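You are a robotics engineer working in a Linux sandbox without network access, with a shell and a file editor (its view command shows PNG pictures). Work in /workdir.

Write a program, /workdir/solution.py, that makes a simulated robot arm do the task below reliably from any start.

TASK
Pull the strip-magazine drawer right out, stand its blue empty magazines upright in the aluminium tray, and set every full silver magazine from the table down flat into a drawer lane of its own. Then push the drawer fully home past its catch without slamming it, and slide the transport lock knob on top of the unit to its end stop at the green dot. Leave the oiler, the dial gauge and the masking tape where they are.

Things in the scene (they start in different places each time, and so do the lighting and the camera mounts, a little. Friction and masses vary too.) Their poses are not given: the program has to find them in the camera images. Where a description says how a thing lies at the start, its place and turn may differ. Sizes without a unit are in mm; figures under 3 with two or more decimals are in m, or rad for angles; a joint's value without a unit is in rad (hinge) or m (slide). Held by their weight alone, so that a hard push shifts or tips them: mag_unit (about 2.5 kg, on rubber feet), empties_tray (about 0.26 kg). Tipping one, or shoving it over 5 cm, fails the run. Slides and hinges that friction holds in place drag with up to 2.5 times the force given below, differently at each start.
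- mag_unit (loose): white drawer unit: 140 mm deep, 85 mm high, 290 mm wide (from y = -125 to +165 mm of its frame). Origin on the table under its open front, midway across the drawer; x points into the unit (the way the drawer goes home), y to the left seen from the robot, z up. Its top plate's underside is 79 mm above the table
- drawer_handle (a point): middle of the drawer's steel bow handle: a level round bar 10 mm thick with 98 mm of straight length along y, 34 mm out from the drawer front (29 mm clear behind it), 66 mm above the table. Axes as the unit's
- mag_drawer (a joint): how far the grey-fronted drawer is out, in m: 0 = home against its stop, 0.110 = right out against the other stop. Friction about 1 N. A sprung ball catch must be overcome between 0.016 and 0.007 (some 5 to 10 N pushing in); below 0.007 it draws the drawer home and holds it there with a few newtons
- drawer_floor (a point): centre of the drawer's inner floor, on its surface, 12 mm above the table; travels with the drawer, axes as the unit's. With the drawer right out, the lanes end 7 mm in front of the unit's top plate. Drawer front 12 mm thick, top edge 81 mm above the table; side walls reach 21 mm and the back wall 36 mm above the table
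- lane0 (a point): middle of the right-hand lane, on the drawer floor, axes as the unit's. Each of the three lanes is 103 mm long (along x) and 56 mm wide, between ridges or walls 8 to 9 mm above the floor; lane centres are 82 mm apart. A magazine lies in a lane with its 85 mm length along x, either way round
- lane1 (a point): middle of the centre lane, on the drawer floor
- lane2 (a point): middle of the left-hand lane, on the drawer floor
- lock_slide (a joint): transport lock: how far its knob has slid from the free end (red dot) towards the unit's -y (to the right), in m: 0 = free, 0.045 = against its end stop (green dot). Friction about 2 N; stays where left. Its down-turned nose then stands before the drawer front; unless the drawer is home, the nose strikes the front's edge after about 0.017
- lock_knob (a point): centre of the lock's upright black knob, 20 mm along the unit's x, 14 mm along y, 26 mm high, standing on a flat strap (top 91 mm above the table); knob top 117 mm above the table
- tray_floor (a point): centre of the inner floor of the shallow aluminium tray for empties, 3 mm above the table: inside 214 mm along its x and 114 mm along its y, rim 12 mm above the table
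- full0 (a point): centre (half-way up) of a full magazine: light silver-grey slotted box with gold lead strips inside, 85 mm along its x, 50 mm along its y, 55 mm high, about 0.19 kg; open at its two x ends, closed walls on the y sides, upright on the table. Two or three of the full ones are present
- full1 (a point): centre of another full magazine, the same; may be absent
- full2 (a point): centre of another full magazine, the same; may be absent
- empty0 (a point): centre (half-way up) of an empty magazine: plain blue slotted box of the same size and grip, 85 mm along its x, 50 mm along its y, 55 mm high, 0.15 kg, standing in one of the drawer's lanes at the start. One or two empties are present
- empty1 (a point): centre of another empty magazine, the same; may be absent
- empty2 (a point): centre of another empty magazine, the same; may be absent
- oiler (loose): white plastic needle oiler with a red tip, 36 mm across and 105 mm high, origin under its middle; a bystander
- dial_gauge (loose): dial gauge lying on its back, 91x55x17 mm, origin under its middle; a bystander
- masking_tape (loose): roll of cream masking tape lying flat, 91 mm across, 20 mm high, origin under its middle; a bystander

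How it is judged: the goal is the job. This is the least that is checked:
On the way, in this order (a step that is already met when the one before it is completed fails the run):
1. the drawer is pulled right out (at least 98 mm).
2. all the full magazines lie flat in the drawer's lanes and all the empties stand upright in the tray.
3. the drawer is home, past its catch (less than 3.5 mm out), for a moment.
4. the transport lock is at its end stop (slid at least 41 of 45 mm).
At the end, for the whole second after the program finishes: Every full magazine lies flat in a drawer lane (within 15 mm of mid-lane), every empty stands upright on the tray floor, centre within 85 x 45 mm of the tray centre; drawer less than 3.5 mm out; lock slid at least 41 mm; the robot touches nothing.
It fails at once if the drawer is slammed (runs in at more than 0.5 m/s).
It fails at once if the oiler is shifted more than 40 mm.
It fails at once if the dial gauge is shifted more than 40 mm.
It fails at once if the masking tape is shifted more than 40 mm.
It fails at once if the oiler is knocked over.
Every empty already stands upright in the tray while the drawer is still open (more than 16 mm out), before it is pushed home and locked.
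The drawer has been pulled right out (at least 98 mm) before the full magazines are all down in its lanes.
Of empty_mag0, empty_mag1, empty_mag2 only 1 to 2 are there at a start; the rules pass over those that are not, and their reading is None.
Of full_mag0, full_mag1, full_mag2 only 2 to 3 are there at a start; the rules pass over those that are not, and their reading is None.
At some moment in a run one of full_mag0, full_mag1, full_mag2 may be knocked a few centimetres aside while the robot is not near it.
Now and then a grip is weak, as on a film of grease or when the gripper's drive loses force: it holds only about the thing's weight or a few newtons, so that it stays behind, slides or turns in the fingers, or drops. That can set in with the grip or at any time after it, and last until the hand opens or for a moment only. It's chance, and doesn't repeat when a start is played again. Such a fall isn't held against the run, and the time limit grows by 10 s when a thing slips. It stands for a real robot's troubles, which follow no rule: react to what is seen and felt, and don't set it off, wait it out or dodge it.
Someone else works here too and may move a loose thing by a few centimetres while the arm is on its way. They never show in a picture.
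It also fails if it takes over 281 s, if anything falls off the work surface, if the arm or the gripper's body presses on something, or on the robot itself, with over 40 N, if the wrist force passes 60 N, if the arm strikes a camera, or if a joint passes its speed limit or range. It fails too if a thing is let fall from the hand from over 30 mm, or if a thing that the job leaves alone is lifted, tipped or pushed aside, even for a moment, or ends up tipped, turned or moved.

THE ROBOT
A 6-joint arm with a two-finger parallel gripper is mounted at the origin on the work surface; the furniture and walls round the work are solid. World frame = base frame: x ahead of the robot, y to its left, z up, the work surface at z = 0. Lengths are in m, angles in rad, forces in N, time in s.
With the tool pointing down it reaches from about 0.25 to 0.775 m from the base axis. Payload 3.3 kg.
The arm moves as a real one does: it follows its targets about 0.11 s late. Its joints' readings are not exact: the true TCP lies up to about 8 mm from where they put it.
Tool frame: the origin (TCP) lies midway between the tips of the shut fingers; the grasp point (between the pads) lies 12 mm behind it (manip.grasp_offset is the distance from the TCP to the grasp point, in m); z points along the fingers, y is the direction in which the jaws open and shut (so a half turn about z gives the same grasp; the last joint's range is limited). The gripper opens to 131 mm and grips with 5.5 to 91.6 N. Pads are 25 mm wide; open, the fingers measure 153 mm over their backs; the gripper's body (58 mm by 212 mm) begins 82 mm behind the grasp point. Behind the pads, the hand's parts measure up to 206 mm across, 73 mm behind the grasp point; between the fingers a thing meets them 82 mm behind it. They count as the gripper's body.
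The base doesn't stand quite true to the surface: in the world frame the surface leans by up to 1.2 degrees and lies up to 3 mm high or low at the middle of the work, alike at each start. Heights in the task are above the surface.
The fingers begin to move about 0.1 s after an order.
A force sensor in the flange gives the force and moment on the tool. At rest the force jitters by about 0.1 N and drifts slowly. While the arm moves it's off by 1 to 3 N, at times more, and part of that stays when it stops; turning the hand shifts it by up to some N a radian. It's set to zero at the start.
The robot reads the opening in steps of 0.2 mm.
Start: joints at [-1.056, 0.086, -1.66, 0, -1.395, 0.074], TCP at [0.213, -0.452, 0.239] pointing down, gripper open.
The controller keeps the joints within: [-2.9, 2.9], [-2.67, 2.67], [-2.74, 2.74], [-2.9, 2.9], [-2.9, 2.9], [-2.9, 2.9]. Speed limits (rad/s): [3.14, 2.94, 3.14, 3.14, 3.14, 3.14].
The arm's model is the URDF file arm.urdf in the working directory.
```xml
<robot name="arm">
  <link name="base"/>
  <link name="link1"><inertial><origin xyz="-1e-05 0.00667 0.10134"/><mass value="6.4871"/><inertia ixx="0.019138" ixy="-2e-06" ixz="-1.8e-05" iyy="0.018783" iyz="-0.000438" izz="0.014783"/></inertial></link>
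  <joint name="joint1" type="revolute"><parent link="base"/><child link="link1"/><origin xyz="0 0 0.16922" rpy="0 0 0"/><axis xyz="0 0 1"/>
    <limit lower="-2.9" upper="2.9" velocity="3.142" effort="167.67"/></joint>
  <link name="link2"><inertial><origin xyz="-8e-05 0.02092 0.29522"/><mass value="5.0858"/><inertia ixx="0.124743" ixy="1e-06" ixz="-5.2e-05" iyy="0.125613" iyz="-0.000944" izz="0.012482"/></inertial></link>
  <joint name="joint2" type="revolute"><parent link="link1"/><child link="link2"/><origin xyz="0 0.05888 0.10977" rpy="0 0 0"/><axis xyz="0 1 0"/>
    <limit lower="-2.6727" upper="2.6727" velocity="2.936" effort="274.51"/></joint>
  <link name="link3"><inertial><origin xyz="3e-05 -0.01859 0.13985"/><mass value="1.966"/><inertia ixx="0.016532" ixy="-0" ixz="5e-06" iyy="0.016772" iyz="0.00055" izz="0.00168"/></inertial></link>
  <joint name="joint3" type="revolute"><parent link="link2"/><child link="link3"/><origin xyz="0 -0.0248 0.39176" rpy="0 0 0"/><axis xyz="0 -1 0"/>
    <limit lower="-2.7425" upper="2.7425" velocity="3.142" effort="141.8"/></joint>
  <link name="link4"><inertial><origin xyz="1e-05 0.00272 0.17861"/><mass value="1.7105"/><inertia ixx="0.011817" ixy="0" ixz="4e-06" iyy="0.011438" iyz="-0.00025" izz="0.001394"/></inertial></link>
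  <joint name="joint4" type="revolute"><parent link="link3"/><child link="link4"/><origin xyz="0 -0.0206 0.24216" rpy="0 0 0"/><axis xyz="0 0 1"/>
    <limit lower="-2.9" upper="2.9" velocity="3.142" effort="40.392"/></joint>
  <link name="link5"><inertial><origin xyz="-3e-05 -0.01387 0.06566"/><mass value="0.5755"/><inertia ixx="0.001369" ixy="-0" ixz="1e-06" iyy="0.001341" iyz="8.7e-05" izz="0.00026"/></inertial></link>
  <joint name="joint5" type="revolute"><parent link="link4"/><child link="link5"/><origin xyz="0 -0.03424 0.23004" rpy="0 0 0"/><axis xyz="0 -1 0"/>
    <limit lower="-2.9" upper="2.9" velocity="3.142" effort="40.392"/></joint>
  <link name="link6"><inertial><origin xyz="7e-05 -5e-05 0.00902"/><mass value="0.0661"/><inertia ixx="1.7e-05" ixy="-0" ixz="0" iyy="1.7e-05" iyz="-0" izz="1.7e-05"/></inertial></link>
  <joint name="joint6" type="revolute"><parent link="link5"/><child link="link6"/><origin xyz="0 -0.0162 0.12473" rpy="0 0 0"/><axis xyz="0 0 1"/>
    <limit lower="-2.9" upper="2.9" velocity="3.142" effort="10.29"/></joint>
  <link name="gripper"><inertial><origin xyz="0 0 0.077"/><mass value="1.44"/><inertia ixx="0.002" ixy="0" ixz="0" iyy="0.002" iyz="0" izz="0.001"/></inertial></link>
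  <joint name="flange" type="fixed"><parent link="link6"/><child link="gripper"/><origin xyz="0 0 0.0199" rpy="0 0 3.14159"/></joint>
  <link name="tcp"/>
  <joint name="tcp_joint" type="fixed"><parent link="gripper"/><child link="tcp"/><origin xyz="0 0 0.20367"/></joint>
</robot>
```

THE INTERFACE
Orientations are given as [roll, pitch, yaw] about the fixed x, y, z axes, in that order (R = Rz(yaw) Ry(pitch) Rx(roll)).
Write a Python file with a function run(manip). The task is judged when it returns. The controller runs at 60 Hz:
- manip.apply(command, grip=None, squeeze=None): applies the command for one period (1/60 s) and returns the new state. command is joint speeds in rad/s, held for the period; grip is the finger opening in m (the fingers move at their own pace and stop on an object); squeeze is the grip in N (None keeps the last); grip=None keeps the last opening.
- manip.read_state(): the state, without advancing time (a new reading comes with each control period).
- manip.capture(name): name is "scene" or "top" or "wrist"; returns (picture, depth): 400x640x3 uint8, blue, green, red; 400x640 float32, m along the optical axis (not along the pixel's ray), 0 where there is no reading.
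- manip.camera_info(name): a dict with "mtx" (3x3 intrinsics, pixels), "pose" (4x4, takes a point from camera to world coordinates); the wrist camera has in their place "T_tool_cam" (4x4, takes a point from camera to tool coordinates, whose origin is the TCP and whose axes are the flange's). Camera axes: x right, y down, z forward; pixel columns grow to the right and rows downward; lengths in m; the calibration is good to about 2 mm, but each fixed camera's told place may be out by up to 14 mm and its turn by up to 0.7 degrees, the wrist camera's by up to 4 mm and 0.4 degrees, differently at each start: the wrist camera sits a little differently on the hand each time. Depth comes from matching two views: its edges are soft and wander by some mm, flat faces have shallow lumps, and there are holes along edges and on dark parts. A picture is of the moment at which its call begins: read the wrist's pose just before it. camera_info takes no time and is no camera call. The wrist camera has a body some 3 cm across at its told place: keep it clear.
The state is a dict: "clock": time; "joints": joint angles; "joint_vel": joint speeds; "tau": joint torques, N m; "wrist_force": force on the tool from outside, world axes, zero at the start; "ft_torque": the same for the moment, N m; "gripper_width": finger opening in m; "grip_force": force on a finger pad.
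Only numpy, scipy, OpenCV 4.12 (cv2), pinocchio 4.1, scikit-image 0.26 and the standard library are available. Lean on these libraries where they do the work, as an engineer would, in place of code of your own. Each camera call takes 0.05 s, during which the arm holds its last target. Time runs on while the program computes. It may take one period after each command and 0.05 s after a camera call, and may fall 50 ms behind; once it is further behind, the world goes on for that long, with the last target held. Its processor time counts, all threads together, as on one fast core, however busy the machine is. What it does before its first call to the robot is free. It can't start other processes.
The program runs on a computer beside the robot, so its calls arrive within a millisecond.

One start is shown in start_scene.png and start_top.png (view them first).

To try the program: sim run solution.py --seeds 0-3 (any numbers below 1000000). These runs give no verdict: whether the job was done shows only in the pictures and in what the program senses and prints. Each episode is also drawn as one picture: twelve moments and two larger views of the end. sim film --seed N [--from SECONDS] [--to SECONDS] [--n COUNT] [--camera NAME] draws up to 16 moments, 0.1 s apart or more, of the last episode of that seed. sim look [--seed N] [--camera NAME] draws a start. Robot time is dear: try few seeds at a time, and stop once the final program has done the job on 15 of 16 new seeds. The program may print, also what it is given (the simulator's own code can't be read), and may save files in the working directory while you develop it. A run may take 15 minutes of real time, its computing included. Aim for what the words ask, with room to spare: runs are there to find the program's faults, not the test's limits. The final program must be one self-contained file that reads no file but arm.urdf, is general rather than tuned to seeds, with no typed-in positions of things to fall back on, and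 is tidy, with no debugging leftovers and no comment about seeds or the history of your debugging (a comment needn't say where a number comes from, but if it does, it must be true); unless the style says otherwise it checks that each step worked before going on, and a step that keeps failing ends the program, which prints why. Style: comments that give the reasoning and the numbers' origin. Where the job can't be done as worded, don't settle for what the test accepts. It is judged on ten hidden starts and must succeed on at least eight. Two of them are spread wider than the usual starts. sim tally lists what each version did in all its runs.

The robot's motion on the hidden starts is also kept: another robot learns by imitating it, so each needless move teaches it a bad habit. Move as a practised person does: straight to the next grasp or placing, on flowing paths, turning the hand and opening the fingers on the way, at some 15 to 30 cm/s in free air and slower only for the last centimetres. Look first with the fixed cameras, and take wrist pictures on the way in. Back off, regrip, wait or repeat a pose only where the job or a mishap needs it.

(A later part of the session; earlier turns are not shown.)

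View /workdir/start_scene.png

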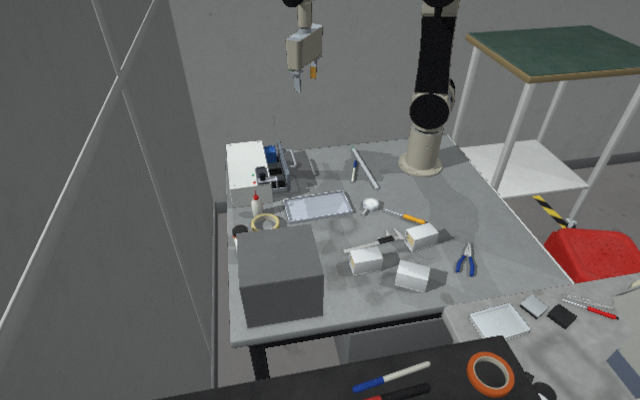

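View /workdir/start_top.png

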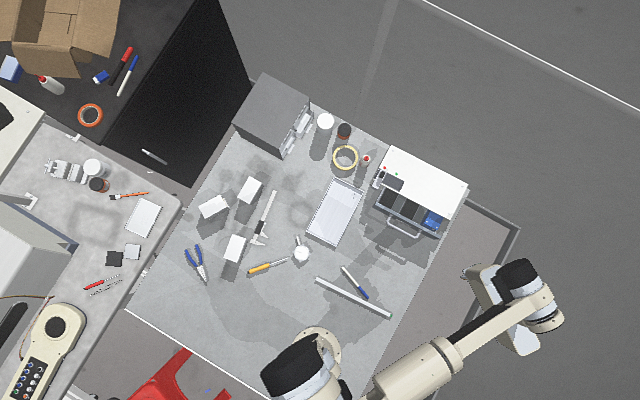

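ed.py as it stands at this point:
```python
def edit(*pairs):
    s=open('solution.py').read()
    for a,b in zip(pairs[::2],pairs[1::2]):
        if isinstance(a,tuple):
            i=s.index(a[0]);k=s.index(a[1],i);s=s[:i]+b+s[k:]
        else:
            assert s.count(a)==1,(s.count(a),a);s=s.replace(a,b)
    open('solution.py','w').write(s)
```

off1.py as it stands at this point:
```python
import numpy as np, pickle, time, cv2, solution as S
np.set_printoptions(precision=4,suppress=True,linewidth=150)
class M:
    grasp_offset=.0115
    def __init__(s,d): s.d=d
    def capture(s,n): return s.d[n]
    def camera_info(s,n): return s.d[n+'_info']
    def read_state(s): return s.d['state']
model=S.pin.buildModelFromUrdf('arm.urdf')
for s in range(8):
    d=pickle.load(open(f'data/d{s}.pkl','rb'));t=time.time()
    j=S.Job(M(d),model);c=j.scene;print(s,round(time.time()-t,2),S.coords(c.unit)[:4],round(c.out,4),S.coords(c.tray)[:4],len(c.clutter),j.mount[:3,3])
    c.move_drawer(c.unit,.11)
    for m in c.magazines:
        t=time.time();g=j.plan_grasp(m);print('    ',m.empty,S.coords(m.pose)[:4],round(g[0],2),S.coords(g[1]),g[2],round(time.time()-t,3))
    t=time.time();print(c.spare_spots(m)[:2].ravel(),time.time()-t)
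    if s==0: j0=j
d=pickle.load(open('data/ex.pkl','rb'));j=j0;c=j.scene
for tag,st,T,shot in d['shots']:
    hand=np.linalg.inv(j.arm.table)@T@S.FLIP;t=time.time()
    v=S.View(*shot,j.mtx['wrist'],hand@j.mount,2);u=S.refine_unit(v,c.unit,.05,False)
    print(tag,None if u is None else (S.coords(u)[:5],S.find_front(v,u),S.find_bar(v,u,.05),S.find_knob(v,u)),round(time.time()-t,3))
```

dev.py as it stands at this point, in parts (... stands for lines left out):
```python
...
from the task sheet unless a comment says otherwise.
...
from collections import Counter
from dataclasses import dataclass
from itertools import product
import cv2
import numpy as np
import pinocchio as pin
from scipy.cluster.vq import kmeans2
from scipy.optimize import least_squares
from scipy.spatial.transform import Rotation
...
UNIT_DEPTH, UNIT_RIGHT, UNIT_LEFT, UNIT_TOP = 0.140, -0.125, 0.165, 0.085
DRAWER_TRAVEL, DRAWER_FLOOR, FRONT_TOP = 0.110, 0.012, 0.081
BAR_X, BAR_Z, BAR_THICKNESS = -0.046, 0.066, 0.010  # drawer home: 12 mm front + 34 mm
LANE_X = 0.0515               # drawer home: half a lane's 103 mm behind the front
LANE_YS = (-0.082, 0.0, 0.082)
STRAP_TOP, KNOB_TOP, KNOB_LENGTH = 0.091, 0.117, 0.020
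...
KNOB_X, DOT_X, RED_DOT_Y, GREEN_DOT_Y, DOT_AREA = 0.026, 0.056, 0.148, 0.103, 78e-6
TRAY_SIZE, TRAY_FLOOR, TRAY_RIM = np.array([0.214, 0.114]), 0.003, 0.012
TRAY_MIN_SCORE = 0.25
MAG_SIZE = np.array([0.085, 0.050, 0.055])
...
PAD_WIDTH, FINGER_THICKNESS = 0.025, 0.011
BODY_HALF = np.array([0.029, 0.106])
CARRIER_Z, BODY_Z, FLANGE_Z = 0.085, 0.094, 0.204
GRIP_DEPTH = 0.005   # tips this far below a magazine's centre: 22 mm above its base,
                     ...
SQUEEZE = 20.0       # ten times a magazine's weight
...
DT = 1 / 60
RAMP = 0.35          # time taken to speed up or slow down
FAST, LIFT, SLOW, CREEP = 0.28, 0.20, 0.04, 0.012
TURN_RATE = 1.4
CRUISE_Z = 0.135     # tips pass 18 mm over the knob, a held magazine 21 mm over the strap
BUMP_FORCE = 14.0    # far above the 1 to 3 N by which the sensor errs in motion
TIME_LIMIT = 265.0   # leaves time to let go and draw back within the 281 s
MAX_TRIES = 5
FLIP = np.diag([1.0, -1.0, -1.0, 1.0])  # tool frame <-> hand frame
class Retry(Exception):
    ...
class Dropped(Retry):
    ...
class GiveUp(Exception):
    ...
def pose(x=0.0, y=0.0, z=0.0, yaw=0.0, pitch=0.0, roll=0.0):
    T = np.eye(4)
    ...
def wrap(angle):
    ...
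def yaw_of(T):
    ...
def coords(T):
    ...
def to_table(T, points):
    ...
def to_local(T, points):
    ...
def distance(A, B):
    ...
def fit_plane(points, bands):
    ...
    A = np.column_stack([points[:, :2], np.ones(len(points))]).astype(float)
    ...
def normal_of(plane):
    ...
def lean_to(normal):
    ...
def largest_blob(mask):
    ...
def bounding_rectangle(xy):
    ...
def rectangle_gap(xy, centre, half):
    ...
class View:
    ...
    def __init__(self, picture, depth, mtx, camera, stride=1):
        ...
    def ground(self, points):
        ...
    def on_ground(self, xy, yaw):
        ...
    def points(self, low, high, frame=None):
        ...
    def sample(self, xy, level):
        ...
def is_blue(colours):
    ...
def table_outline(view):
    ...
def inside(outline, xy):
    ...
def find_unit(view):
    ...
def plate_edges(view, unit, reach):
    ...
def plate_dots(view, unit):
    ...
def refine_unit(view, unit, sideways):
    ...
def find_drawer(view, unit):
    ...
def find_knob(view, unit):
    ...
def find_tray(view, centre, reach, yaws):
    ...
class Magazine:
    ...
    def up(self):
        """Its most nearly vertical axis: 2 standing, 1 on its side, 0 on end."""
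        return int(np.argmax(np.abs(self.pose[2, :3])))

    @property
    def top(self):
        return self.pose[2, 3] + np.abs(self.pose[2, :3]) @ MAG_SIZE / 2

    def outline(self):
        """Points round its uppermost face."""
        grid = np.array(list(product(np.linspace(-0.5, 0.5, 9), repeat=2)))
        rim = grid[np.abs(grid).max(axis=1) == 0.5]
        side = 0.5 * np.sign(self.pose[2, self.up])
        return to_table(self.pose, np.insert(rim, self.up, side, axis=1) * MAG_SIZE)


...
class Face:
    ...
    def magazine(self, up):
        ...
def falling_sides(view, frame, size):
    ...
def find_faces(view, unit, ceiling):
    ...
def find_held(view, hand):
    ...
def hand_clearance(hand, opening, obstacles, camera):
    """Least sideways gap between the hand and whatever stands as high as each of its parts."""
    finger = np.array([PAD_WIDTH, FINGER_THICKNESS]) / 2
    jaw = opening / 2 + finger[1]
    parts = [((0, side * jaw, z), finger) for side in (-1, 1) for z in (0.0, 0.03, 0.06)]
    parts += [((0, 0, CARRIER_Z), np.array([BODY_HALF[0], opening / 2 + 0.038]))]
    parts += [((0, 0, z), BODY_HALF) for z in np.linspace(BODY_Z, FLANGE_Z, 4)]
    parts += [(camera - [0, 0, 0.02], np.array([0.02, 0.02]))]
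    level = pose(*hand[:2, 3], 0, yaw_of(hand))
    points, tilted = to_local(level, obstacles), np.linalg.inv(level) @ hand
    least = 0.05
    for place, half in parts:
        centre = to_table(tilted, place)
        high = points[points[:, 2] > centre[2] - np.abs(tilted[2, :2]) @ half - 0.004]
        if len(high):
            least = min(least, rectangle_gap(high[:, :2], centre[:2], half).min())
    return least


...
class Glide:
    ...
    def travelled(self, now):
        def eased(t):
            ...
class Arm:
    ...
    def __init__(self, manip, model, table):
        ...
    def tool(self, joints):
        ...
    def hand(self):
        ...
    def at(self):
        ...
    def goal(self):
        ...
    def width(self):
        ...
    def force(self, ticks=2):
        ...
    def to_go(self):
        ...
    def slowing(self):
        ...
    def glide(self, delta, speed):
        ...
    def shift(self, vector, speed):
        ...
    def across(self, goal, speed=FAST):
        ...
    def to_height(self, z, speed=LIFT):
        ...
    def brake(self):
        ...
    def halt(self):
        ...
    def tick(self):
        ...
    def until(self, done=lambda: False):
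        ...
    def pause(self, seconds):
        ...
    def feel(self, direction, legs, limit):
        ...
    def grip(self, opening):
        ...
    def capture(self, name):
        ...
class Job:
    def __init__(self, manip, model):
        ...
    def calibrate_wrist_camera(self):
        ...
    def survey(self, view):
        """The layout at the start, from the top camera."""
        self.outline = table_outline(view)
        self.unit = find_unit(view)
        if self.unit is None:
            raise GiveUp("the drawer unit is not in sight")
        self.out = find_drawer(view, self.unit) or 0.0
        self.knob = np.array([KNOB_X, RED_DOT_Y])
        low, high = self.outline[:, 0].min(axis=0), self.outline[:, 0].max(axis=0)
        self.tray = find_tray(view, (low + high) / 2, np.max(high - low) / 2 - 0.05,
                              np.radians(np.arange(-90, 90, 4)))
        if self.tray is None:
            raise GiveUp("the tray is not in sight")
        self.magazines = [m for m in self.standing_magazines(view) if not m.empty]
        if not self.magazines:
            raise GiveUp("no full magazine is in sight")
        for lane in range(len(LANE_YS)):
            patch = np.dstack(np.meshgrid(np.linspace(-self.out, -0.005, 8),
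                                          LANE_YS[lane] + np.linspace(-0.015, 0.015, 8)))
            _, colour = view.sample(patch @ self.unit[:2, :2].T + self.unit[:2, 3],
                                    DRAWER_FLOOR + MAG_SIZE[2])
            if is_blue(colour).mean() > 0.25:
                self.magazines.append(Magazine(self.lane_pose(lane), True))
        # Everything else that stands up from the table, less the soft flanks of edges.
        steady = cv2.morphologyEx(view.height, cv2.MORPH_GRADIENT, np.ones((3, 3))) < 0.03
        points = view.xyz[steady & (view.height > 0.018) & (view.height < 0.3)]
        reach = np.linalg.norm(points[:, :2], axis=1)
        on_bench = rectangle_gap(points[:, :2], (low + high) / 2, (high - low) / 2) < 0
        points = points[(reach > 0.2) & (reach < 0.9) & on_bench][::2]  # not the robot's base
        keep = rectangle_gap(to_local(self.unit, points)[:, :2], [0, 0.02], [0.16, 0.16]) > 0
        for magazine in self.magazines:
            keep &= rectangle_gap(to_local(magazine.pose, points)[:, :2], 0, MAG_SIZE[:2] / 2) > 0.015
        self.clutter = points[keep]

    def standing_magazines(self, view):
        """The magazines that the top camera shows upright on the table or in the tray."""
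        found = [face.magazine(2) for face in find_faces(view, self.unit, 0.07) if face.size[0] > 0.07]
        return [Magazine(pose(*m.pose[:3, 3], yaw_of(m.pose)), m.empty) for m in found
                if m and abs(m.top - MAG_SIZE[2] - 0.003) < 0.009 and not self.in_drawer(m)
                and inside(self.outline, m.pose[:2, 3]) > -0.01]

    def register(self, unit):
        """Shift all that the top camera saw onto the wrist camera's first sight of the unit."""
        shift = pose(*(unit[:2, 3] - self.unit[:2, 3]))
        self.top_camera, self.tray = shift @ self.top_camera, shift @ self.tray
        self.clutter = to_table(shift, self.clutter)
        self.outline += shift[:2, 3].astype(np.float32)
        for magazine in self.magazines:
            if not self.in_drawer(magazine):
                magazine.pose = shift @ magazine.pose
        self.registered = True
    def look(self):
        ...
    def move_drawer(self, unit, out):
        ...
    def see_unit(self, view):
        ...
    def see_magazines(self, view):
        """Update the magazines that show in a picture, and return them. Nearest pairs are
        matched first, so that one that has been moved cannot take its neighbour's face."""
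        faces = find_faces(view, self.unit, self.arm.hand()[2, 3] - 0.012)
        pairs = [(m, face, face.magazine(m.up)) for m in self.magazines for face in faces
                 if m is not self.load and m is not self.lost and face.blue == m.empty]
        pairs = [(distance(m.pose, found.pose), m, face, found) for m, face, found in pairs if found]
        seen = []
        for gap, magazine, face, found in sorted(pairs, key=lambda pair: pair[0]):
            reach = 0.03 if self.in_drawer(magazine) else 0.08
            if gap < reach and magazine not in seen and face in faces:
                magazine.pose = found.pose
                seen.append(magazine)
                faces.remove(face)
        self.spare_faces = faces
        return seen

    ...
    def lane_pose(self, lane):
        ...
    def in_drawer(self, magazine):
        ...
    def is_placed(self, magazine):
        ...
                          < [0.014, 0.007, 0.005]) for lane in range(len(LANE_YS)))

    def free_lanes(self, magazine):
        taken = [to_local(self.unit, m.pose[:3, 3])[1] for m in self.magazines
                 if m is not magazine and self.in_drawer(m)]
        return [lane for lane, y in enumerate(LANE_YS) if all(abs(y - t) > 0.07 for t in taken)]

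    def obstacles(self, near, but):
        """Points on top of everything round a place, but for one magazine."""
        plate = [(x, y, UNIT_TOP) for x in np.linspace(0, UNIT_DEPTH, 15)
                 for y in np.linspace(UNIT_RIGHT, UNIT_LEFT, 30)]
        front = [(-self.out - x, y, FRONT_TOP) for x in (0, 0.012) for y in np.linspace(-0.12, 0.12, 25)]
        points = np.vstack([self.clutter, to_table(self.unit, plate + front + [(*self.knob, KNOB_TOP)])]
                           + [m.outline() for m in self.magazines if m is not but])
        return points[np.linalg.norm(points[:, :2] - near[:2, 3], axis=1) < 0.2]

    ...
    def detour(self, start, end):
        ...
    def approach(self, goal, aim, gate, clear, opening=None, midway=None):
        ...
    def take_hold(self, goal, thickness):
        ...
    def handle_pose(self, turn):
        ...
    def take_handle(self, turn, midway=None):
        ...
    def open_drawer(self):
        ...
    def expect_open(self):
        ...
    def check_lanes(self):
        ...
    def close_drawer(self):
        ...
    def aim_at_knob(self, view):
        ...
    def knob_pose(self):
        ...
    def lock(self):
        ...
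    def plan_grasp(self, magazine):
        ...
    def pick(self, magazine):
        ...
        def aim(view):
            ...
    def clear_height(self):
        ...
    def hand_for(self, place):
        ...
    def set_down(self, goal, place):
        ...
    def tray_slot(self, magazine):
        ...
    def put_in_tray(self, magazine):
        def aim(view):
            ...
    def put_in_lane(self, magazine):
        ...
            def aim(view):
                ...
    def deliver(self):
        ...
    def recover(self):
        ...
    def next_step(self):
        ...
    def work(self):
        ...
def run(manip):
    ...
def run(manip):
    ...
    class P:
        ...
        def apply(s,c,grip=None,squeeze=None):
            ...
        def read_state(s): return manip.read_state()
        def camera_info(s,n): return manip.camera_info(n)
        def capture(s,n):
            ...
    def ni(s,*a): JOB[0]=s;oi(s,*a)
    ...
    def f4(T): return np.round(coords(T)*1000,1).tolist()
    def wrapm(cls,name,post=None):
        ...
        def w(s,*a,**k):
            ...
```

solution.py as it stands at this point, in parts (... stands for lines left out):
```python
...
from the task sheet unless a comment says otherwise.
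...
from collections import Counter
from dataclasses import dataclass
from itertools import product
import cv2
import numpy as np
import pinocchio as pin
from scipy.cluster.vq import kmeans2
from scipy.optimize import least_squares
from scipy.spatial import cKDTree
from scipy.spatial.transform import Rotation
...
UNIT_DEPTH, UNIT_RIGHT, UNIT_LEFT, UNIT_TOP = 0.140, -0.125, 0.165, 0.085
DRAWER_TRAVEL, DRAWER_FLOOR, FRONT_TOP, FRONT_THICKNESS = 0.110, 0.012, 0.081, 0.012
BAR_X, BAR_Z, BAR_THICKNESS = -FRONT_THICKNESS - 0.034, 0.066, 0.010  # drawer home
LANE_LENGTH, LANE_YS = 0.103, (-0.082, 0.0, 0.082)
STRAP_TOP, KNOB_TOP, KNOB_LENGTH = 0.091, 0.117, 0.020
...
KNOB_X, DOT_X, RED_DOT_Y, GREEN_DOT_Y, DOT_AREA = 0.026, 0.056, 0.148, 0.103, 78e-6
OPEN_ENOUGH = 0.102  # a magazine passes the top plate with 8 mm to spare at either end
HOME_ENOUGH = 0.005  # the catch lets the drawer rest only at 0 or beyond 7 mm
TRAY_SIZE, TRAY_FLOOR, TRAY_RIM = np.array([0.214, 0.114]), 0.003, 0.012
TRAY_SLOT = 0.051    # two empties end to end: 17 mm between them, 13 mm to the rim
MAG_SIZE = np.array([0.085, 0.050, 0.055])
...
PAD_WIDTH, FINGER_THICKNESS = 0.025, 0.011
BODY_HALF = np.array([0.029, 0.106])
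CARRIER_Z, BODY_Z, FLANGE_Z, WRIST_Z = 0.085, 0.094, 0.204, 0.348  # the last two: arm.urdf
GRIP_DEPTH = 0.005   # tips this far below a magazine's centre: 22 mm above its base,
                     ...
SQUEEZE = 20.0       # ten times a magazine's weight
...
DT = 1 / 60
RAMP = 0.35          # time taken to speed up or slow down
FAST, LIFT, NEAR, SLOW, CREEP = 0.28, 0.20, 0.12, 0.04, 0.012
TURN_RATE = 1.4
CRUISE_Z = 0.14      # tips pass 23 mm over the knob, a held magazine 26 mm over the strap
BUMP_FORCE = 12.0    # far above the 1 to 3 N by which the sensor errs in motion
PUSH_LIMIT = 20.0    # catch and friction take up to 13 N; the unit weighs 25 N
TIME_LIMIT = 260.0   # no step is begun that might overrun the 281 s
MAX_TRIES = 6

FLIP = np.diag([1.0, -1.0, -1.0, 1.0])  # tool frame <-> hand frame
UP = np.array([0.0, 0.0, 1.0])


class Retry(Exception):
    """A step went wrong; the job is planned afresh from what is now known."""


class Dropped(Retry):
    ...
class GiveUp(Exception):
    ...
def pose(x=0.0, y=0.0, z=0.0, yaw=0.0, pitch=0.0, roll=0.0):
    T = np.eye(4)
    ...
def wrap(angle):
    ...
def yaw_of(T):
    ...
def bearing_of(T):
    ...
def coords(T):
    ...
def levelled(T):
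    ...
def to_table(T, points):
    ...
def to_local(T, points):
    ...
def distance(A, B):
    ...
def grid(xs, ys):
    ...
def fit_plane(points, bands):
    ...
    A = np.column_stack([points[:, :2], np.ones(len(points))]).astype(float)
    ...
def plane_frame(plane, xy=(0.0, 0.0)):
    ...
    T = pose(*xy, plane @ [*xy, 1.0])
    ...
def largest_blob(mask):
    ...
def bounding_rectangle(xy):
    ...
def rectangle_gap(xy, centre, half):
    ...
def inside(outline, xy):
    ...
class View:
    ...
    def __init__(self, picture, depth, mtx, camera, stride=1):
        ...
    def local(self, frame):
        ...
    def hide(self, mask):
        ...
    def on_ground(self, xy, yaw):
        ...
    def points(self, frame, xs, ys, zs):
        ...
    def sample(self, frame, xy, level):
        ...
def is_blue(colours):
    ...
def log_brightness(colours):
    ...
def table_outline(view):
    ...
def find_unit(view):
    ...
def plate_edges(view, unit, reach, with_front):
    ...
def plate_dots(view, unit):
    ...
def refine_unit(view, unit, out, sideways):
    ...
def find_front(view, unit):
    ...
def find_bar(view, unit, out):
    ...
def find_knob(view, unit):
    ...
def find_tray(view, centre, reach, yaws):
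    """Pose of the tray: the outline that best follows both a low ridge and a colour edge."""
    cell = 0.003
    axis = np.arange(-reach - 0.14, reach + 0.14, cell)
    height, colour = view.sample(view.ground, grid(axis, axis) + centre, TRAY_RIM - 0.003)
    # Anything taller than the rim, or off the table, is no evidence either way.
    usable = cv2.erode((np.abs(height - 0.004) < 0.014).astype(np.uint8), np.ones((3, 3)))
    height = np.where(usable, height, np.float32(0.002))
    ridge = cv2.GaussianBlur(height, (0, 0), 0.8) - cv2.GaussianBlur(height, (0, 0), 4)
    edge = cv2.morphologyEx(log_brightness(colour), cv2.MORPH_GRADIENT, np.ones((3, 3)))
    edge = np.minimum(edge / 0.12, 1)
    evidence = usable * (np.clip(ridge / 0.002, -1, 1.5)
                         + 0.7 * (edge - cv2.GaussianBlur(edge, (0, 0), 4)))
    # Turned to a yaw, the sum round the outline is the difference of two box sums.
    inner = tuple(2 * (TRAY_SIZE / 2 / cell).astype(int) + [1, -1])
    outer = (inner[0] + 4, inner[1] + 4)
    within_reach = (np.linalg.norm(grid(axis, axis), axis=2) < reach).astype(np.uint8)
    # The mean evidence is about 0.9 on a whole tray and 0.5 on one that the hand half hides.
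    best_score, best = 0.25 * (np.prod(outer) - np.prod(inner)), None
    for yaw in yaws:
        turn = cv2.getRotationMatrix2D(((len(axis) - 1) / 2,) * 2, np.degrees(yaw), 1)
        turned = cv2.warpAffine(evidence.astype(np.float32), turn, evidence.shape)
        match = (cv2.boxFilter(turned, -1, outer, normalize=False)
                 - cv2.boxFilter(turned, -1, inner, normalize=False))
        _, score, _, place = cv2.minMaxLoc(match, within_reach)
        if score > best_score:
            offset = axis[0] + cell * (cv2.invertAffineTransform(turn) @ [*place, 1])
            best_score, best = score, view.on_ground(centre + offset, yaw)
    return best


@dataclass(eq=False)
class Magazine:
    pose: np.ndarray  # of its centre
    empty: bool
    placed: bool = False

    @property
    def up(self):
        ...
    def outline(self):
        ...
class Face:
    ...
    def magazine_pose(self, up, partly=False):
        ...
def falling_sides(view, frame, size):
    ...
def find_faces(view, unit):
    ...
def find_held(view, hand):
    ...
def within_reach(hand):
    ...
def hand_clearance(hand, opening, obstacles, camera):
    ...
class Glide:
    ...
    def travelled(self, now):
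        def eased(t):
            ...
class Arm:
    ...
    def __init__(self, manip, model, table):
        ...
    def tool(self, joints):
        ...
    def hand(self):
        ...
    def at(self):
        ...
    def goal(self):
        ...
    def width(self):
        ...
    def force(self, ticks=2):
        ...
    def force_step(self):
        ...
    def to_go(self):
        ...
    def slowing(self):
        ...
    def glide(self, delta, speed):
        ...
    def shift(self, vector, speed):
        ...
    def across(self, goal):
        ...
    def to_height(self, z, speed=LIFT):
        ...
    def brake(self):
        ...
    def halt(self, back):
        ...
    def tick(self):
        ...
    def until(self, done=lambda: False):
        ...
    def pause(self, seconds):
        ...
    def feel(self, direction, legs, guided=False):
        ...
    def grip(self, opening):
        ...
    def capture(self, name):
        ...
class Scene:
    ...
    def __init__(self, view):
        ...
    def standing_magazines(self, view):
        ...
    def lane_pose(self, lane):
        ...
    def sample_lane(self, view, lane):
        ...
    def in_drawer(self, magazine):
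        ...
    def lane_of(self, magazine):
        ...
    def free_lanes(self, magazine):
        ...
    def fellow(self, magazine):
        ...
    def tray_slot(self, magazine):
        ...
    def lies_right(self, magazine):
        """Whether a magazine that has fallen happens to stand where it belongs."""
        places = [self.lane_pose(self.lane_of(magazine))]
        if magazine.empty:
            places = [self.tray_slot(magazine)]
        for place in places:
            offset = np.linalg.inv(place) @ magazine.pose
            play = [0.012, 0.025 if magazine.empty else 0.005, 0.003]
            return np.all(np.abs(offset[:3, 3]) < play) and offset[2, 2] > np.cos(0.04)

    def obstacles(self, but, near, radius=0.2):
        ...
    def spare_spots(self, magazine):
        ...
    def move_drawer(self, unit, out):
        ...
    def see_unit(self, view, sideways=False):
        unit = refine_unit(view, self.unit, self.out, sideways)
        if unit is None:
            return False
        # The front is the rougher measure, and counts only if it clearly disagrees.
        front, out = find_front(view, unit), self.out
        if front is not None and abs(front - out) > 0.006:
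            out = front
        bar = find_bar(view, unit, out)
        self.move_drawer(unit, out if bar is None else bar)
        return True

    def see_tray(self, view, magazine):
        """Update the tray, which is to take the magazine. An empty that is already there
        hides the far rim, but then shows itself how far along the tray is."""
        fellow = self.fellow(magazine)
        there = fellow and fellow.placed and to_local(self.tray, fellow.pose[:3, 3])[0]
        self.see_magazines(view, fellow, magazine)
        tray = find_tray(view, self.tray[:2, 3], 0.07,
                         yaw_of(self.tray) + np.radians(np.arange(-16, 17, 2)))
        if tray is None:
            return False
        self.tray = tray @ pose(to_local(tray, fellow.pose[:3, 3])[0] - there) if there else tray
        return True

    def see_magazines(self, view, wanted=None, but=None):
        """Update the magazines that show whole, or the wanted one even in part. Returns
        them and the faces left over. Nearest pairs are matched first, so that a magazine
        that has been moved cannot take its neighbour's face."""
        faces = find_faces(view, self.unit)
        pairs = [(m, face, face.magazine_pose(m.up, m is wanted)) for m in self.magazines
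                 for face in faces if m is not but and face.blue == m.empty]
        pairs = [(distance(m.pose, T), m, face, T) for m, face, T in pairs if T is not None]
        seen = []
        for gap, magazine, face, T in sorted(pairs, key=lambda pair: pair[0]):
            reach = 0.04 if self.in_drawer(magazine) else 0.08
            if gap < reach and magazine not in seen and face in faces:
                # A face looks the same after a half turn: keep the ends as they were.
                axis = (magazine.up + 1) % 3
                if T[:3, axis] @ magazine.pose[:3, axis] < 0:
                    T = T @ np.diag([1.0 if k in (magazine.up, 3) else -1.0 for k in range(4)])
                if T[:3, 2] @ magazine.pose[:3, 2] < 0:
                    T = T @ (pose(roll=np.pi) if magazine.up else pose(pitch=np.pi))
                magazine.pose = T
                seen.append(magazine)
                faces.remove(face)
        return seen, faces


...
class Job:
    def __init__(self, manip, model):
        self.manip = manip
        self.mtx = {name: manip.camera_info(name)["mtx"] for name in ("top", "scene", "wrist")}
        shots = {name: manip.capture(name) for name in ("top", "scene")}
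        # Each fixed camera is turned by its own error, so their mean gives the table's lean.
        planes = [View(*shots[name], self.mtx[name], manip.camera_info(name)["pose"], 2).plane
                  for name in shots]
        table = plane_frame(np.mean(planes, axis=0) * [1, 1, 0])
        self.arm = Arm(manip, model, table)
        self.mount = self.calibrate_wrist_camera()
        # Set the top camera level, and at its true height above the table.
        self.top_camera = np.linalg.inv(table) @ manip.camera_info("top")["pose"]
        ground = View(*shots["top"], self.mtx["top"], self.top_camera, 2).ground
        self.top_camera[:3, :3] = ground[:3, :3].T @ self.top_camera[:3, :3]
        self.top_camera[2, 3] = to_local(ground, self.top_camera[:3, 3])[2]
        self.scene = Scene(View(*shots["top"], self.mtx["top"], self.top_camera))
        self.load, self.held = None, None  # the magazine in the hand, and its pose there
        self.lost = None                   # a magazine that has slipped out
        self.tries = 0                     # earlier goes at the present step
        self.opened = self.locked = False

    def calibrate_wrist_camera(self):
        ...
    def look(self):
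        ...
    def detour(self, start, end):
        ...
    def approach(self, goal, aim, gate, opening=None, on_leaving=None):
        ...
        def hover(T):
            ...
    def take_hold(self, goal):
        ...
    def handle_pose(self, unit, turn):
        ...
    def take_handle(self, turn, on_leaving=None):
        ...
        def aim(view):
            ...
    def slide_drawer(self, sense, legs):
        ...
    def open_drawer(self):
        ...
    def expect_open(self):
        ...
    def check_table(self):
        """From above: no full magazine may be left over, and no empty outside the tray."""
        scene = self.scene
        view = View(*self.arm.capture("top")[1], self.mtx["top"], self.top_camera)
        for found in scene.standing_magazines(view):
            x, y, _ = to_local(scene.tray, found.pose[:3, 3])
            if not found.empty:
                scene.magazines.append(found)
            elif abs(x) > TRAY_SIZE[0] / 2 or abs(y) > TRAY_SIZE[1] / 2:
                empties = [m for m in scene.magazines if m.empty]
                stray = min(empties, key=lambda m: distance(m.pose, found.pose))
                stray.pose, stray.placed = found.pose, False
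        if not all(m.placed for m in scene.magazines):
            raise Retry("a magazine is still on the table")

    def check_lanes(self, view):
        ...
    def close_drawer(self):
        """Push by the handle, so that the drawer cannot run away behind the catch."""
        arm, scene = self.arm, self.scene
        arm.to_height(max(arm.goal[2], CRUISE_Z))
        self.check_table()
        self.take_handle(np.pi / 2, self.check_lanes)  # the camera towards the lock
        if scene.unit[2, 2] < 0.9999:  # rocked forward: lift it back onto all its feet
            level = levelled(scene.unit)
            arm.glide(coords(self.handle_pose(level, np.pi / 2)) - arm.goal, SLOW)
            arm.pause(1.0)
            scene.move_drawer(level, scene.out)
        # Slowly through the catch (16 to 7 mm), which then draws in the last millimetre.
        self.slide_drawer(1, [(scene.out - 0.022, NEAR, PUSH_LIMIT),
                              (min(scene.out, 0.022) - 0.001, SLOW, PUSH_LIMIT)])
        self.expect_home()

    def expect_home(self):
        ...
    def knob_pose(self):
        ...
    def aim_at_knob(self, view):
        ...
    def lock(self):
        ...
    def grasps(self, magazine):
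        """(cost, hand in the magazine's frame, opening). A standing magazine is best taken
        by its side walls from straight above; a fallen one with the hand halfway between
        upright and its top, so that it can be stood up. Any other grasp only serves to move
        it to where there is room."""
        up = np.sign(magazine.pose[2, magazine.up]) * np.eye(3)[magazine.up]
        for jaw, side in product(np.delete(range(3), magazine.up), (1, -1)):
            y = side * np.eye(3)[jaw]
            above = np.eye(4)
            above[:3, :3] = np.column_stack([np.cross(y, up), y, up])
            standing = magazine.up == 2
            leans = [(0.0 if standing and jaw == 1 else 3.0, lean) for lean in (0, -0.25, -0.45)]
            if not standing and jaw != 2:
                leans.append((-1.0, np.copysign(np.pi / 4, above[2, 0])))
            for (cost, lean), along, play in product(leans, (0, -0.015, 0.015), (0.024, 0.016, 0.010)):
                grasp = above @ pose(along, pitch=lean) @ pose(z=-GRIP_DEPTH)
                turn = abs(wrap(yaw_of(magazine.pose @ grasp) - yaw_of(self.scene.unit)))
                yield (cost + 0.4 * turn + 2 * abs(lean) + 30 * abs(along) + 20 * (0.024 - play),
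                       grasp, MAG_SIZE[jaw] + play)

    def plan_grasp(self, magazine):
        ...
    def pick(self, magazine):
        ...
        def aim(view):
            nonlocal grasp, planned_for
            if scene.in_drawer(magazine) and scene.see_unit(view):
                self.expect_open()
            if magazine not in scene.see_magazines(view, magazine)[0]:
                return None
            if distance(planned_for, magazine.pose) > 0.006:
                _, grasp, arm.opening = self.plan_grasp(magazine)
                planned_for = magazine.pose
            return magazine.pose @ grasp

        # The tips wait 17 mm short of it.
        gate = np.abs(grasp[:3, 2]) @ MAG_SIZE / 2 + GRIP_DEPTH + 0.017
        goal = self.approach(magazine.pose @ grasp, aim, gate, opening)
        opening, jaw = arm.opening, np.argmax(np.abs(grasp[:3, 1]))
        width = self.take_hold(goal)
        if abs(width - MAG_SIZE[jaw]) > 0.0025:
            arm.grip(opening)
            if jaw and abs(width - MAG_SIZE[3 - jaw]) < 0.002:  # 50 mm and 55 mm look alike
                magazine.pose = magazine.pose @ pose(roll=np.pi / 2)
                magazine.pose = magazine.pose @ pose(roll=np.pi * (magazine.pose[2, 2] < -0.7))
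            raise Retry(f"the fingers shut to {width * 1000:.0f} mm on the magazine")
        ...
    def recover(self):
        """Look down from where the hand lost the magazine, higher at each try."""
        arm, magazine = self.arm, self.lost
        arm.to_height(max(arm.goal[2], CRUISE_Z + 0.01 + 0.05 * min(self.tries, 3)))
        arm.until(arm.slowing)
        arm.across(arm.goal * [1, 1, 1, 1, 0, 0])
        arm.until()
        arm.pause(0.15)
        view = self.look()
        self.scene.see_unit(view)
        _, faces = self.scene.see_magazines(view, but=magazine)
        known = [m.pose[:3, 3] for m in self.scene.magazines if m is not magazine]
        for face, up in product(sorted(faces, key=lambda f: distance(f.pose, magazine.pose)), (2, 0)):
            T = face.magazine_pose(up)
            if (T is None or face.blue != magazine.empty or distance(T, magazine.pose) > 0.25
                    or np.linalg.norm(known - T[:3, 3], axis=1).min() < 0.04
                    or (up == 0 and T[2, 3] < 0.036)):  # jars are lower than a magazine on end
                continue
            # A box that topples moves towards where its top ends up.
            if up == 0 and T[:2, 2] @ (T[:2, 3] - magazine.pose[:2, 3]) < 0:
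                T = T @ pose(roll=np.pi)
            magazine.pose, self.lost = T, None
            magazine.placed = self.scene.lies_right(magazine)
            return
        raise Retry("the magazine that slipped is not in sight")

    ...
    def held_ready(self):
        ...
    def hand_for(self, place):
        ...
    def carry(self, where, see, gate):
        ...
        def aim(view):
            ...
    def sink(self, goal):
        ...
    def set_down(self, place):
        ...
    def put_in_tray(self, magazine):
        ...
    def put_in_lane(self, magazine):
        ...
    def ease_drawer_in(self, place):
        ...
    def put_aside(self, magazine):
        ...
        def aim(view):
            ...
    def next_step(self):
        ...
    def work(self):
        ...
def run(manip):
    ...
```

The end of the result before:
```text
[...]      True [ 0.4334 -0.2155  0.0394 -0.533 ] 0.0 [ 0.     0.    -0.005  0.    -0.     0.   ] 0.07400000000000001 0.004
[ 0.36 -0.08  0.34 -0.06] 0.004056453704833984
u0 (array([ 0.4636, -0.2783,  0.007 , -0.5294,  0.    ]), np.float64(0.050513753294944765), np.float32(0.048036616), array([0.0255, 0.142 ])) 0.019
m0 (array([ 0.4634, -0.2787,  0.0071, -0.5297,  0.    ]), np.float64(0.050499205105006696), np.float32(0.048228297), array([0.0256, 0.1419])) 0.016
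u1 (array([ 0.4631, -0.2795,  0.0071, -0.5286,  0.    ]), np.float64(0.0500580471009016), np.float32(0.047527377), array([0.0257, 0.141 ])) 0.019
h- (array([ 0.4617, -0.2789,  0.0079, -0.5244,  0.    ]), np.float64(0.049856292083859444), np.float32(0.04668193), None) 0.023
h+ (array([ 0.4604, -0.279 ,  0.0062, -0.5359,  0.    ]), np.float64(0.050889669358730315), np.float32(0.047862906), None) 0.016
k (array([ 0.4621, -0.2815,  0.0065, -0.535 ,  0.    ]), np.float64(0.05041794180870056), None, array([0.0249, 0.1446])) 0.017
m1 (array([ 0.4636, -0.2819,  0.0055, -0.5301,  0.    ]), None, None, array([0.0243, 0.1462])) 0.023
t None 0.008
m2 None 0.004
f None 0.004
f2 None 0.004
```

```bash
cd /workdir; cat > e3.py <<'E'
from ed import edit
edit(
"""        steady = cv2.morphologyEx(view.height, cv2.MORPH_GRADIENT, np.ones((3, 3))) < 0.03
        points = view.xyz[steady & (cv2.blur(view.height, (3, 3)) > 0.006) & (view.height < 0.3)]
""","""        height = np.nan_to_num(view.height)
        steady = cv2.morphologyEx(height, cv2.MORPH_GRADIENT, np.ones((3, 3))) < 0.03
        points = view.xyz[steady & (cv2.blur(height, (3, 3)) > 0.006) & (view.height < 0.3)]
""",
"[5, 85])","[5, 95])",
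("                # A face looks the same after a half turn","                seen.append(magazine)"),
'''                if not (self.in_drawer(magazine) or magazine.empty):
                    self.register(magazine, magazine.pose, T)
                magazine.update(T)
''',
"    placed: bool = False\n",'''    placed: bool = False
    drift: tuple = (0.0, 0.0)  # the way it went after a fall
''',
"    def outline(self):",'''    def update(self, T):
        """Take a pose known only up to half turns: the one nearest to the last."""
        self.pose = max((T @ turn for turn in HALF_TURNS), key=lambda S: np.trace(S[:3, :3].T @ self.pose[:3, :3]))

    def guess_top(self):
        """Top and base look alike, but a box that topples moves the way its top ends up."""
        if self.pose[:3, 2] @ (UP if self.up == 2 else [*self.drift, 0]) < 0:
            self.pose = self.pose @ pose(roll=np.pi)

    def outline(self):''',
"UP = np.array","HALF_TURNS = [np.diag([x, y, x * y, 1.0]) for x in (1, -1) for y in (1, -1)]\nUP = np.array",
"                magazine.pose = magazine.pose @ pose(roll=np.pi * (magazine.pose[2, 2] < -0.7))\n","                magazine.guess_top()\n",
("            # A box that topples moves towards","            magazine.placed = self.scene.lies_right"),'''            magazine.pose, magazine.drift, self.lost = T, T[:2, 3] - magazine.pose[:2, 3], None
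            magazine.guess_top()
''',
"        self.clutter = points[keep]\n",'''        self.clutter = points[keep]
        self.offset, self.sightings = np.zeros(2), {}

    def register(self, thing, before, now):
        """At the wrist camera's first sight of a thing, shift all that only the top camera
        has seen. The median offset so far is not misled by a thing that has been moved."""
        if thing in self.sightings:
            return
        self.sightings[thing] = self.offset + now[:2, 3] - before[:2, 3]
        offset = np.median(list(self.sightings.values()), axis=0)
        shift, self.offset = pose(*(offset - self.offset)), offset
        self.clutter = to_table(shift, self.clutter)
        self.outline = self.outline + shift[:2, 3].astype(np.float32)
        if "tray" not in self.sightings:
            self.tray = shift @ self.tray
        for magazine in self.magazines:
            if not (magazine.empty or magazine in self.sightings):
                magazine.pose = shift @ magazine.pose
''',
"        # The front is the rougher",'        self.register("unit", self.unit, unit)\n        # The front is the rougher',
"        self.tray = tray @ pose(to_local",'        self.register("tray", self.tray, tray)\n        self.tray = tray @ pose(to_local',
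'''self.mtx["top"], self.top_camera)
        for found''','''self.mtx["top"], pose(*scene.offset) @ self.top_camera)
        for found''',
"        arm.to_height(max(arm.goal[2], CRUISE_Z))\n        self.check_table()","        self.check_table()",
"(0.024, 0.016, 0.010)","(0.020, 0.014, 0.009)","(0.024 - play)","(0.020 - play)",
("    parts += [((0, 0, CARRIER_Z)","    level = pose(*hand"),'''    margin = 0.012  # tall things are known only from the top camera, their edges worn away
    parts += [((0, 0, CARRIER_Z), np.array([BODY_HALF[0], opening / 2 + 0.038]) + margin)]
    parts += [((0, 0, z), BODY_HALF + margin) for z in np.linspace(BODY_Z, FLANGE_Z, 4)]
    parts += [(camera - 0.015 * UP, np.array([0.015, 0.015]) + margin)]
''',
("        places = [self.lane_pose(self.lane_of(magazine))]","    def obstacles"),'''        place = self.tray_slot(magazine) if magazine.empty else self.lane_pose(self.lane_of(magazine))
        offset = np.linalg.inv(place) @ magazine.pose
        play = [0.012, 0.025 if magazine.empty else 0.005, 0.003]
        return np.all(np.abs(offset[:3, 3]) < play) and min(np.abs(np.diag(offset))) > 0.99 and offset[2, 2] > 0.999

''')
E
python3 e3.py; python3 off1.py | head -30; rm data/r*; python3 mkdev.py; cat > summ.sh <<'E'
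for f in "$@"; do echo $f; grep -E '!!!!|====|set_down|knob' $f | awk '{printf "%s | ", $0}' | sed 's/=======//g; s/  */ /g'; echo; done
E
time sim run dev.py --seeds 0-2; sh summ.sh data/r*.txt
```

```text
0 0.4 [ 0.4658 -0.2848  0.0003 -0.5321] 0.0571 [ 0.5509  0.0471  0.0001 -0.4972] 3667 [0.0712 0.0134 0.185 ]
     False [0.6406 0.2877 0.0288 2.5505] 0.02 [ 0.      0.     -0.005  -3.1416 -0.      0.    ] 0.07 0.007
     False [0.5359 0.3353 0.0281 2.7581] 0.06 [ 0.      0.     -0.005  -3.1416 -0.      0.    ] 0.07 0.005
     False [0.4052 0.3302 0.0275 2.1111] 0.2 [ 0.      0.     -0.005  -3.1416 -0.      0.    ] 0.07 0.006
     True [ 0.3737 -0.3258  0.0398 -0.5321] 0.0 [ 0.     0.    -0.005  0.    -0.     0.   ] 0.07 0.006
     True [ 0.4153 -0.2551  0.0398 -0.5321] 0.0 [ 0.     0.    -0.005  0.    -0.     0.   ] 0.07 0.006
[ 0.36 -0.06  0.5  -0.08] 0.009095907211303711
1 0.47 [ 0.4829 -0.2626  0.0001 -0.4253] 0.0586 [ 0.5158  0.0351 -0.     -0.4602] 4280 [0.071  0.0097 0.185 ]
     False [0.5996 0.2039 0.0286 2.8692] 0.06 [ 0.      0.     -0.005  -3.1416 -0.      0.    ] 0.07 0.008
     False [0.4598 0.3283 0.0275 2.067 ] 0.26 [ 0.      0.     -0.005  -3.1416 -0.      0.    ] 0.07 0.006
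     True [ 0.3957 -0.3131  0.0396 -0.4253] 0.0 [ 0.     0.    -0.005  0.    -0.     0.   ] 0.07 0.004
[ 0.24 -0.22  0.22 -0.24] 0.005383729934692383
2 0.46 [ 0.4873 -0.2724  0.0001 -0.4897] 0.0614 [ 0.5257  0.0226  0.     -0.5246] 3534 [0.0722 0.013  0.185 ]
     False [0.6276 0.2068 0.0288 2.2477] 0.61 [ 0.015   0.     -0.005  -3.1416 -0.      0.    ] 0.07 0.009
     False [0.5229 0.2712 0.0275 2.4861] 0.07 [ 0.      0.     -0.005  -3.1416 -0.      0.    ] 0.07 0.004
     False [0.4689 0.4343 0.0292 2.4991] 0.06 [ 0.      0.     -0.005  -3.1416 -0.      0.    ] 0.07 0.004
     True [ 0.4743 -0.1725  0.0396 -0.4897] 0.0 [ 0.     0.    -0.005  0.    -0.     0.   ] 0.07 0.004
[ 0.36 -0.06  0.36 -0.04] 0.005178928375244141
3 0.24 [ 0.5302 -0.2836 -0.     -0.4512] 0.0559 [ 0.5571  0.0083 -0.0006 -0.4861] 3499 [0.0691 0.0125 0.185 ]
     False [0.5695 0.2996 0.0279 2.247 ] 0.18 [ 0.      0.     -0.005  -3.1416 -0.      0.    ] 0.07 0.004
     False [0.4147 0.3355 0.0273 2.5586] 0.05 [ 0.      0.     -0.005  -3.1416 -0.      0.    ] 0.07 0.004
     True [ 0.4775 -0.2581  0.0395 -0.4512] 0.0 [ 0.     0.    -0.005  0.    -0.     0.   ] 0.07 0.004
     True [ 0.5133 -0.1843  0.0395 -0.4512] 0.0 [ 0.     0.    -0.005  0.    -0.     0.   ] 0.07 0.004
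[ 0.4  -0.08  0.38 -0.08] 0.005961894989013672
4 0.23 [ 0.486  -0.3327  0.0001 -0.4482] 0.0635 [ 0.4966  0.003   0.0001 -0.5529] 3556 [0.0683 0.0123 0.185 ]
     False [0.4988 0.3125 0.0273 2.8632] 0.07 [ 0.      0.     -0.005  -3.1416 -0.      0.    ] 0.07 0.004
     False [0.4598 0.4208 0.0277 2.7956] 0.04 [ 0.      0.     -0.005  -3.1416 -0.      0.    ] 0.07 0.005
     False [0.4122 0.3032 0.0282 2.8554] 0.06 [ 0.      0.     -0.005  -3.1416 -0.      0.    ] 0.07 0.005
     True [ 0.3978 -0.3812  0.0396 -0.4482] 0.0 [ 0.     0.    -0.005  0.    -0.     0.   ] 0.07 0.004
     True [ 0.4333 -0.3073  0.0396 -0.4482] 0.0 [ 0.     0.    -0.005  0.    -0.     0.   ] 0.07 0.006
seed 0: ran (3.51 s, 0.28 s of it while the program computed)
  peaks (forces smoothed over 0.04 s; joint_speed as a share of its limit): {'wrist_N': 2.61, 'joint_speed': 0.59}
  printed:
    Traceback (most recent call last):
      File "/workdir/dev.py", line 1426, in run
        try: _run(P())
             ~~~~^^^^^
      File "/workdir/dev.py", line 1384, in run
        Job(manip, model).work()
        ~~~~~~~~~~~~~~~~~~~~~~^^
      File "/workdir/dev.py", line 1372, in work
        step(*arguments)
        ~~~~^^^^^^^^^^^^
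      File "/workdir/dev.py", line 1412, in w
        try: r=o(s,*a,**k)
               ~^^^^^^^^^^
      File "/workdir/dev.py", line 1044, in open_drawer
        self.take_handle(min((-np.pi / 2, np.pi / 2),
        ~~~~~~~~~~~~~~~~^^^^^^^^^^^^^^^^^^^^^^^^^^^^^
      File "/workdir/dev.py", line 1026, in take_handle
        goal = self.approach(self.handle_pose(scene.unit, turn), aim, 0.045, 0.030, on_leaving)
      File "/workdir/dev.py", line 998, in approach
        goal = aim(self.look())
      File "/workdir/dev.py", line 1023, in aim
        return self.handle_pose(scene.unit, turn) if scene.see_unit(view) else None
                                                     ~~~~~~~~~~~~~~^^^^^^
      File "/workdir/dev.py", line 1412, in w
        try: r=o(s,*a,**k)
               ~^^^^^^^^^^
      File "/workdir/dev.py", line 852, in see_unit
        bar = find_bar(view, unit, out)
      File "/workdir/dev.py", line 343, in find_bar
        x = view.points(unit, (BAR_X - out - 0.02, BAR_X - out + 0.02), (-0.04, 0.04),
            ~~~~~~~~~~~^^^^^^^^^^^^^^^^^^^^^^^^^^^^^^^^^^^^^^^^^^^^^^^^^^^^^^^^^^^^^^^
      File "/workdir/dev.py", line 203, in points
        return local[(cv2.inRange(local, low, high) > 0) & np.isfinite(self.height)]
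                      ~~~~~~~~~~~^^^^^^^^^^^^^^^^^^
    cv2.error: OpenCV(4.12.0) :-1: error: (-5:Bad argument) in function 'inRange'
    > Overload resolution failed:
    >  - lowerb is not a numerical tuple
    >  - Expected Ptr<cv::UMat> for argument 'lowerb'
    
    data/r2276104 finished at 2.1
seed 1: ran (29.86 s, 0.42 s of it while the program computed)
  peaks (forces smoothed over 0.04 s; joint_speed as a share of its limit): {'wrist_N': 26.34, 'joint_speed': 0.58}
  printed:
    Traceback (most recent call last):
      File "/workdir/dev.py", line 1426, in run
        try: _run(P())
             ~~~~^^^^^
      File "/workdir/dev.py", line 1384, in run
        Job(manip, model).work()
        ~~~~~~~~~~~~~~~~~~~~~~^^
      File "/workdir/dev.py", line 1372, in work
        step(*arguments)
        ~~~~^^^^^^^^^^^^
      File "/workdir/dev.py", line 1412, in w
        try: r=o(s,*a,**k)
               ~^^^^^^^^^^
      File "/workdir/dev.py", line 1093, in close_drawer
        self.take_handle(np.pi / 2, self.check_lanes)  # the camera towards the lock
        ~~~~~~~~~~~~~~~~^^^^^^^^^^^^^^^^^^^^^^^^^^^^^
      File "/workdir/dev.py", line 1026, in take_handle
        goal = self.approach(self.handle_pose(scene.unit, turn), aim, 0.045, 0.030, on_leaving)
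      File "/workdir/dev.py", line 998, in approach
        goal = aim(self.look())
      File "/workdir/dev.py", line 1023, in aim
        return self.handle_pose(scene.unit, turn) if scene.see_unit(view) else None
                                                     ~~~~~~~~~~~~~~^^^^^^
      File "/workdir/dev.py", line 1412, in w
        try: r=o(s,*a,**k)
               ~^^^^^^^^^^
      File "/workdir/dev.py", line 852, in see_unit
        bar = find_bar(view, unit, out)
      File "/workdir/dev.py", line 343, in find_bar
        x = view.points(unit, (BAR_X - out - 0.02, BAR_X - out + 0.02), (-0.04, 0.04),
            ~~~~~~~~~~~^^^^^^^^^^^^^^^^^^^^^^^^^^^^^^^^^^^^^^^^^^^^^^^^^^^^^^^^^^^^^^^
      File "/workdir/dev.py", line 203, in points
        return local[(cv2.inRange(local, low, high) > 0) & np.isfinite(self.height)]
                      ~~~~~~~~~~~^^^^^^^^^^^^^^^^^^
    cv2.error: OpenCV(4.12.0) :-1: error: (-5:Bad argument) in function 'inRange'
    > Overload resolution failed:
    >  - lowerb is not a numerical tuple
    >  - Expected Ptr<cv::UMat> for argument 'lowerb'
    
    data/r2276560 finished at 28.4
seed 2: ran (3.48 s, 0.17 s of it while the program computed)
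  peaks (forces smoothed over 0.04 s; joint_speed as a share of its limit): {'wrist_N': 2.83, 'joint_speed': 0.56}
  printed:
    Traceback (most recent call last):
      File "/workdir/dev.py", line 1426, in run
        try: _run(P())
             ~~~~^^^^^
      File "/workdir/dev.py", line 1384, in run
        Job(manip, model).work()
        ~~~~~~~~~~~~~~~~~~~~~~^^
      File "/workdir/dev.py", line 1372, in work
        step(*arguments)
        ~~~~^^^^^^^^^^^^
      File "/workdir/dev.py", line 1412, in w
        try: r=o(s,*a,**k)
               ~^^^^^^^^^^
      File "/workdir/dev.py", line 1044, in open_drawer
        self.take_handle(min((-np.pi / 2, np.pi / 2),
        ~~~~~~~~~~~~~~~~^^^^^^^^^^^^^^^^^^^^^^^^^^^^^
      File "/workdir/dev.py", line 1026, in take_handle
        goal = self.approach(self.handle_pose(scene.unit, turn), aim, 0.045, 0.030, on_leaving)
      File "/workdir/dev.py", line 998, in approach
        goal = aim(self.look())
      File "/workdir/dev.py", line 1023, in aim
        return self.handle_pose(scene.unit, turn) if scene.see_unit(view) else None
                                                     ~~~~~~~~~~~~~~^^^^^^
      File "/workdir/dev.py", line 1412, in w
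        try: r=o(s,*a,**k)
               ~^^^^^^^^^^
      File "/workdir/dev.py", line 852, in see_unit
        bar = find_bar(view, unit, out)
      File "/workdir/dev.py", line 343, in find_bar
        x = view.points(unit, (BAR_X - out - 0.02, BAR_X - out + 0.02), (-0.04, 0.04),
            ~~~~~~~~~~~^^^^^^^^^^^^^^^^^^^^^^^^^^^^^^^^^^^^^^^^^^^^^^^^^^^^^^^^^^^^^^^
      File "/workdir/dev.py", line 203, in points
        return local[(cv2.inRange(local, low, high) > 0) & np.isfinite(self.height)]
                      ~~~~~~~~~~~^^^^^^^^^^^^^^^^^^
    cv2.error: OpenCV(4.12.0) :-1: error: (-5:Bad argument) in function 'inRange'
    > Overload resolution failed:
    >  - lowerb is not a numerical tuple
    >  - Expected Ptr<cv::UMat> for argument 'lowerb'
    
    data/r2276125 finished at 2.1
seed 0 drawn, picture: /workdir/pics/film_16_0.png
seed 1 drawn, picture: /workdir/pics/film_16_1.png
seed 2 drawn, picture: /workdir/pics/film_16_2.png
3 run
data/r2276104.txt

data/r2276125.txt

data/r2276560.txt
 0.50- 4.80 open_drawer | 4.80- 7.88 pick | 10.65- 11.58 set_down [0.3, 0.2, 1.4] | 7.88- 11.58 put_in_tray | 11.58- 14.25 pick | 16.88- 17.93 set_down [0.6, 0.1, 0.1] | 14.25- 17.93 put_in_lane | 17.93- 22.02 pick | 25.25- 26.30 set_down [0.6, -0.1, 0.1] | 22.02- 26.30 put_in_lane | 

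real	1m23.821s
user	0m0.032s
sys	0m0.009s
```

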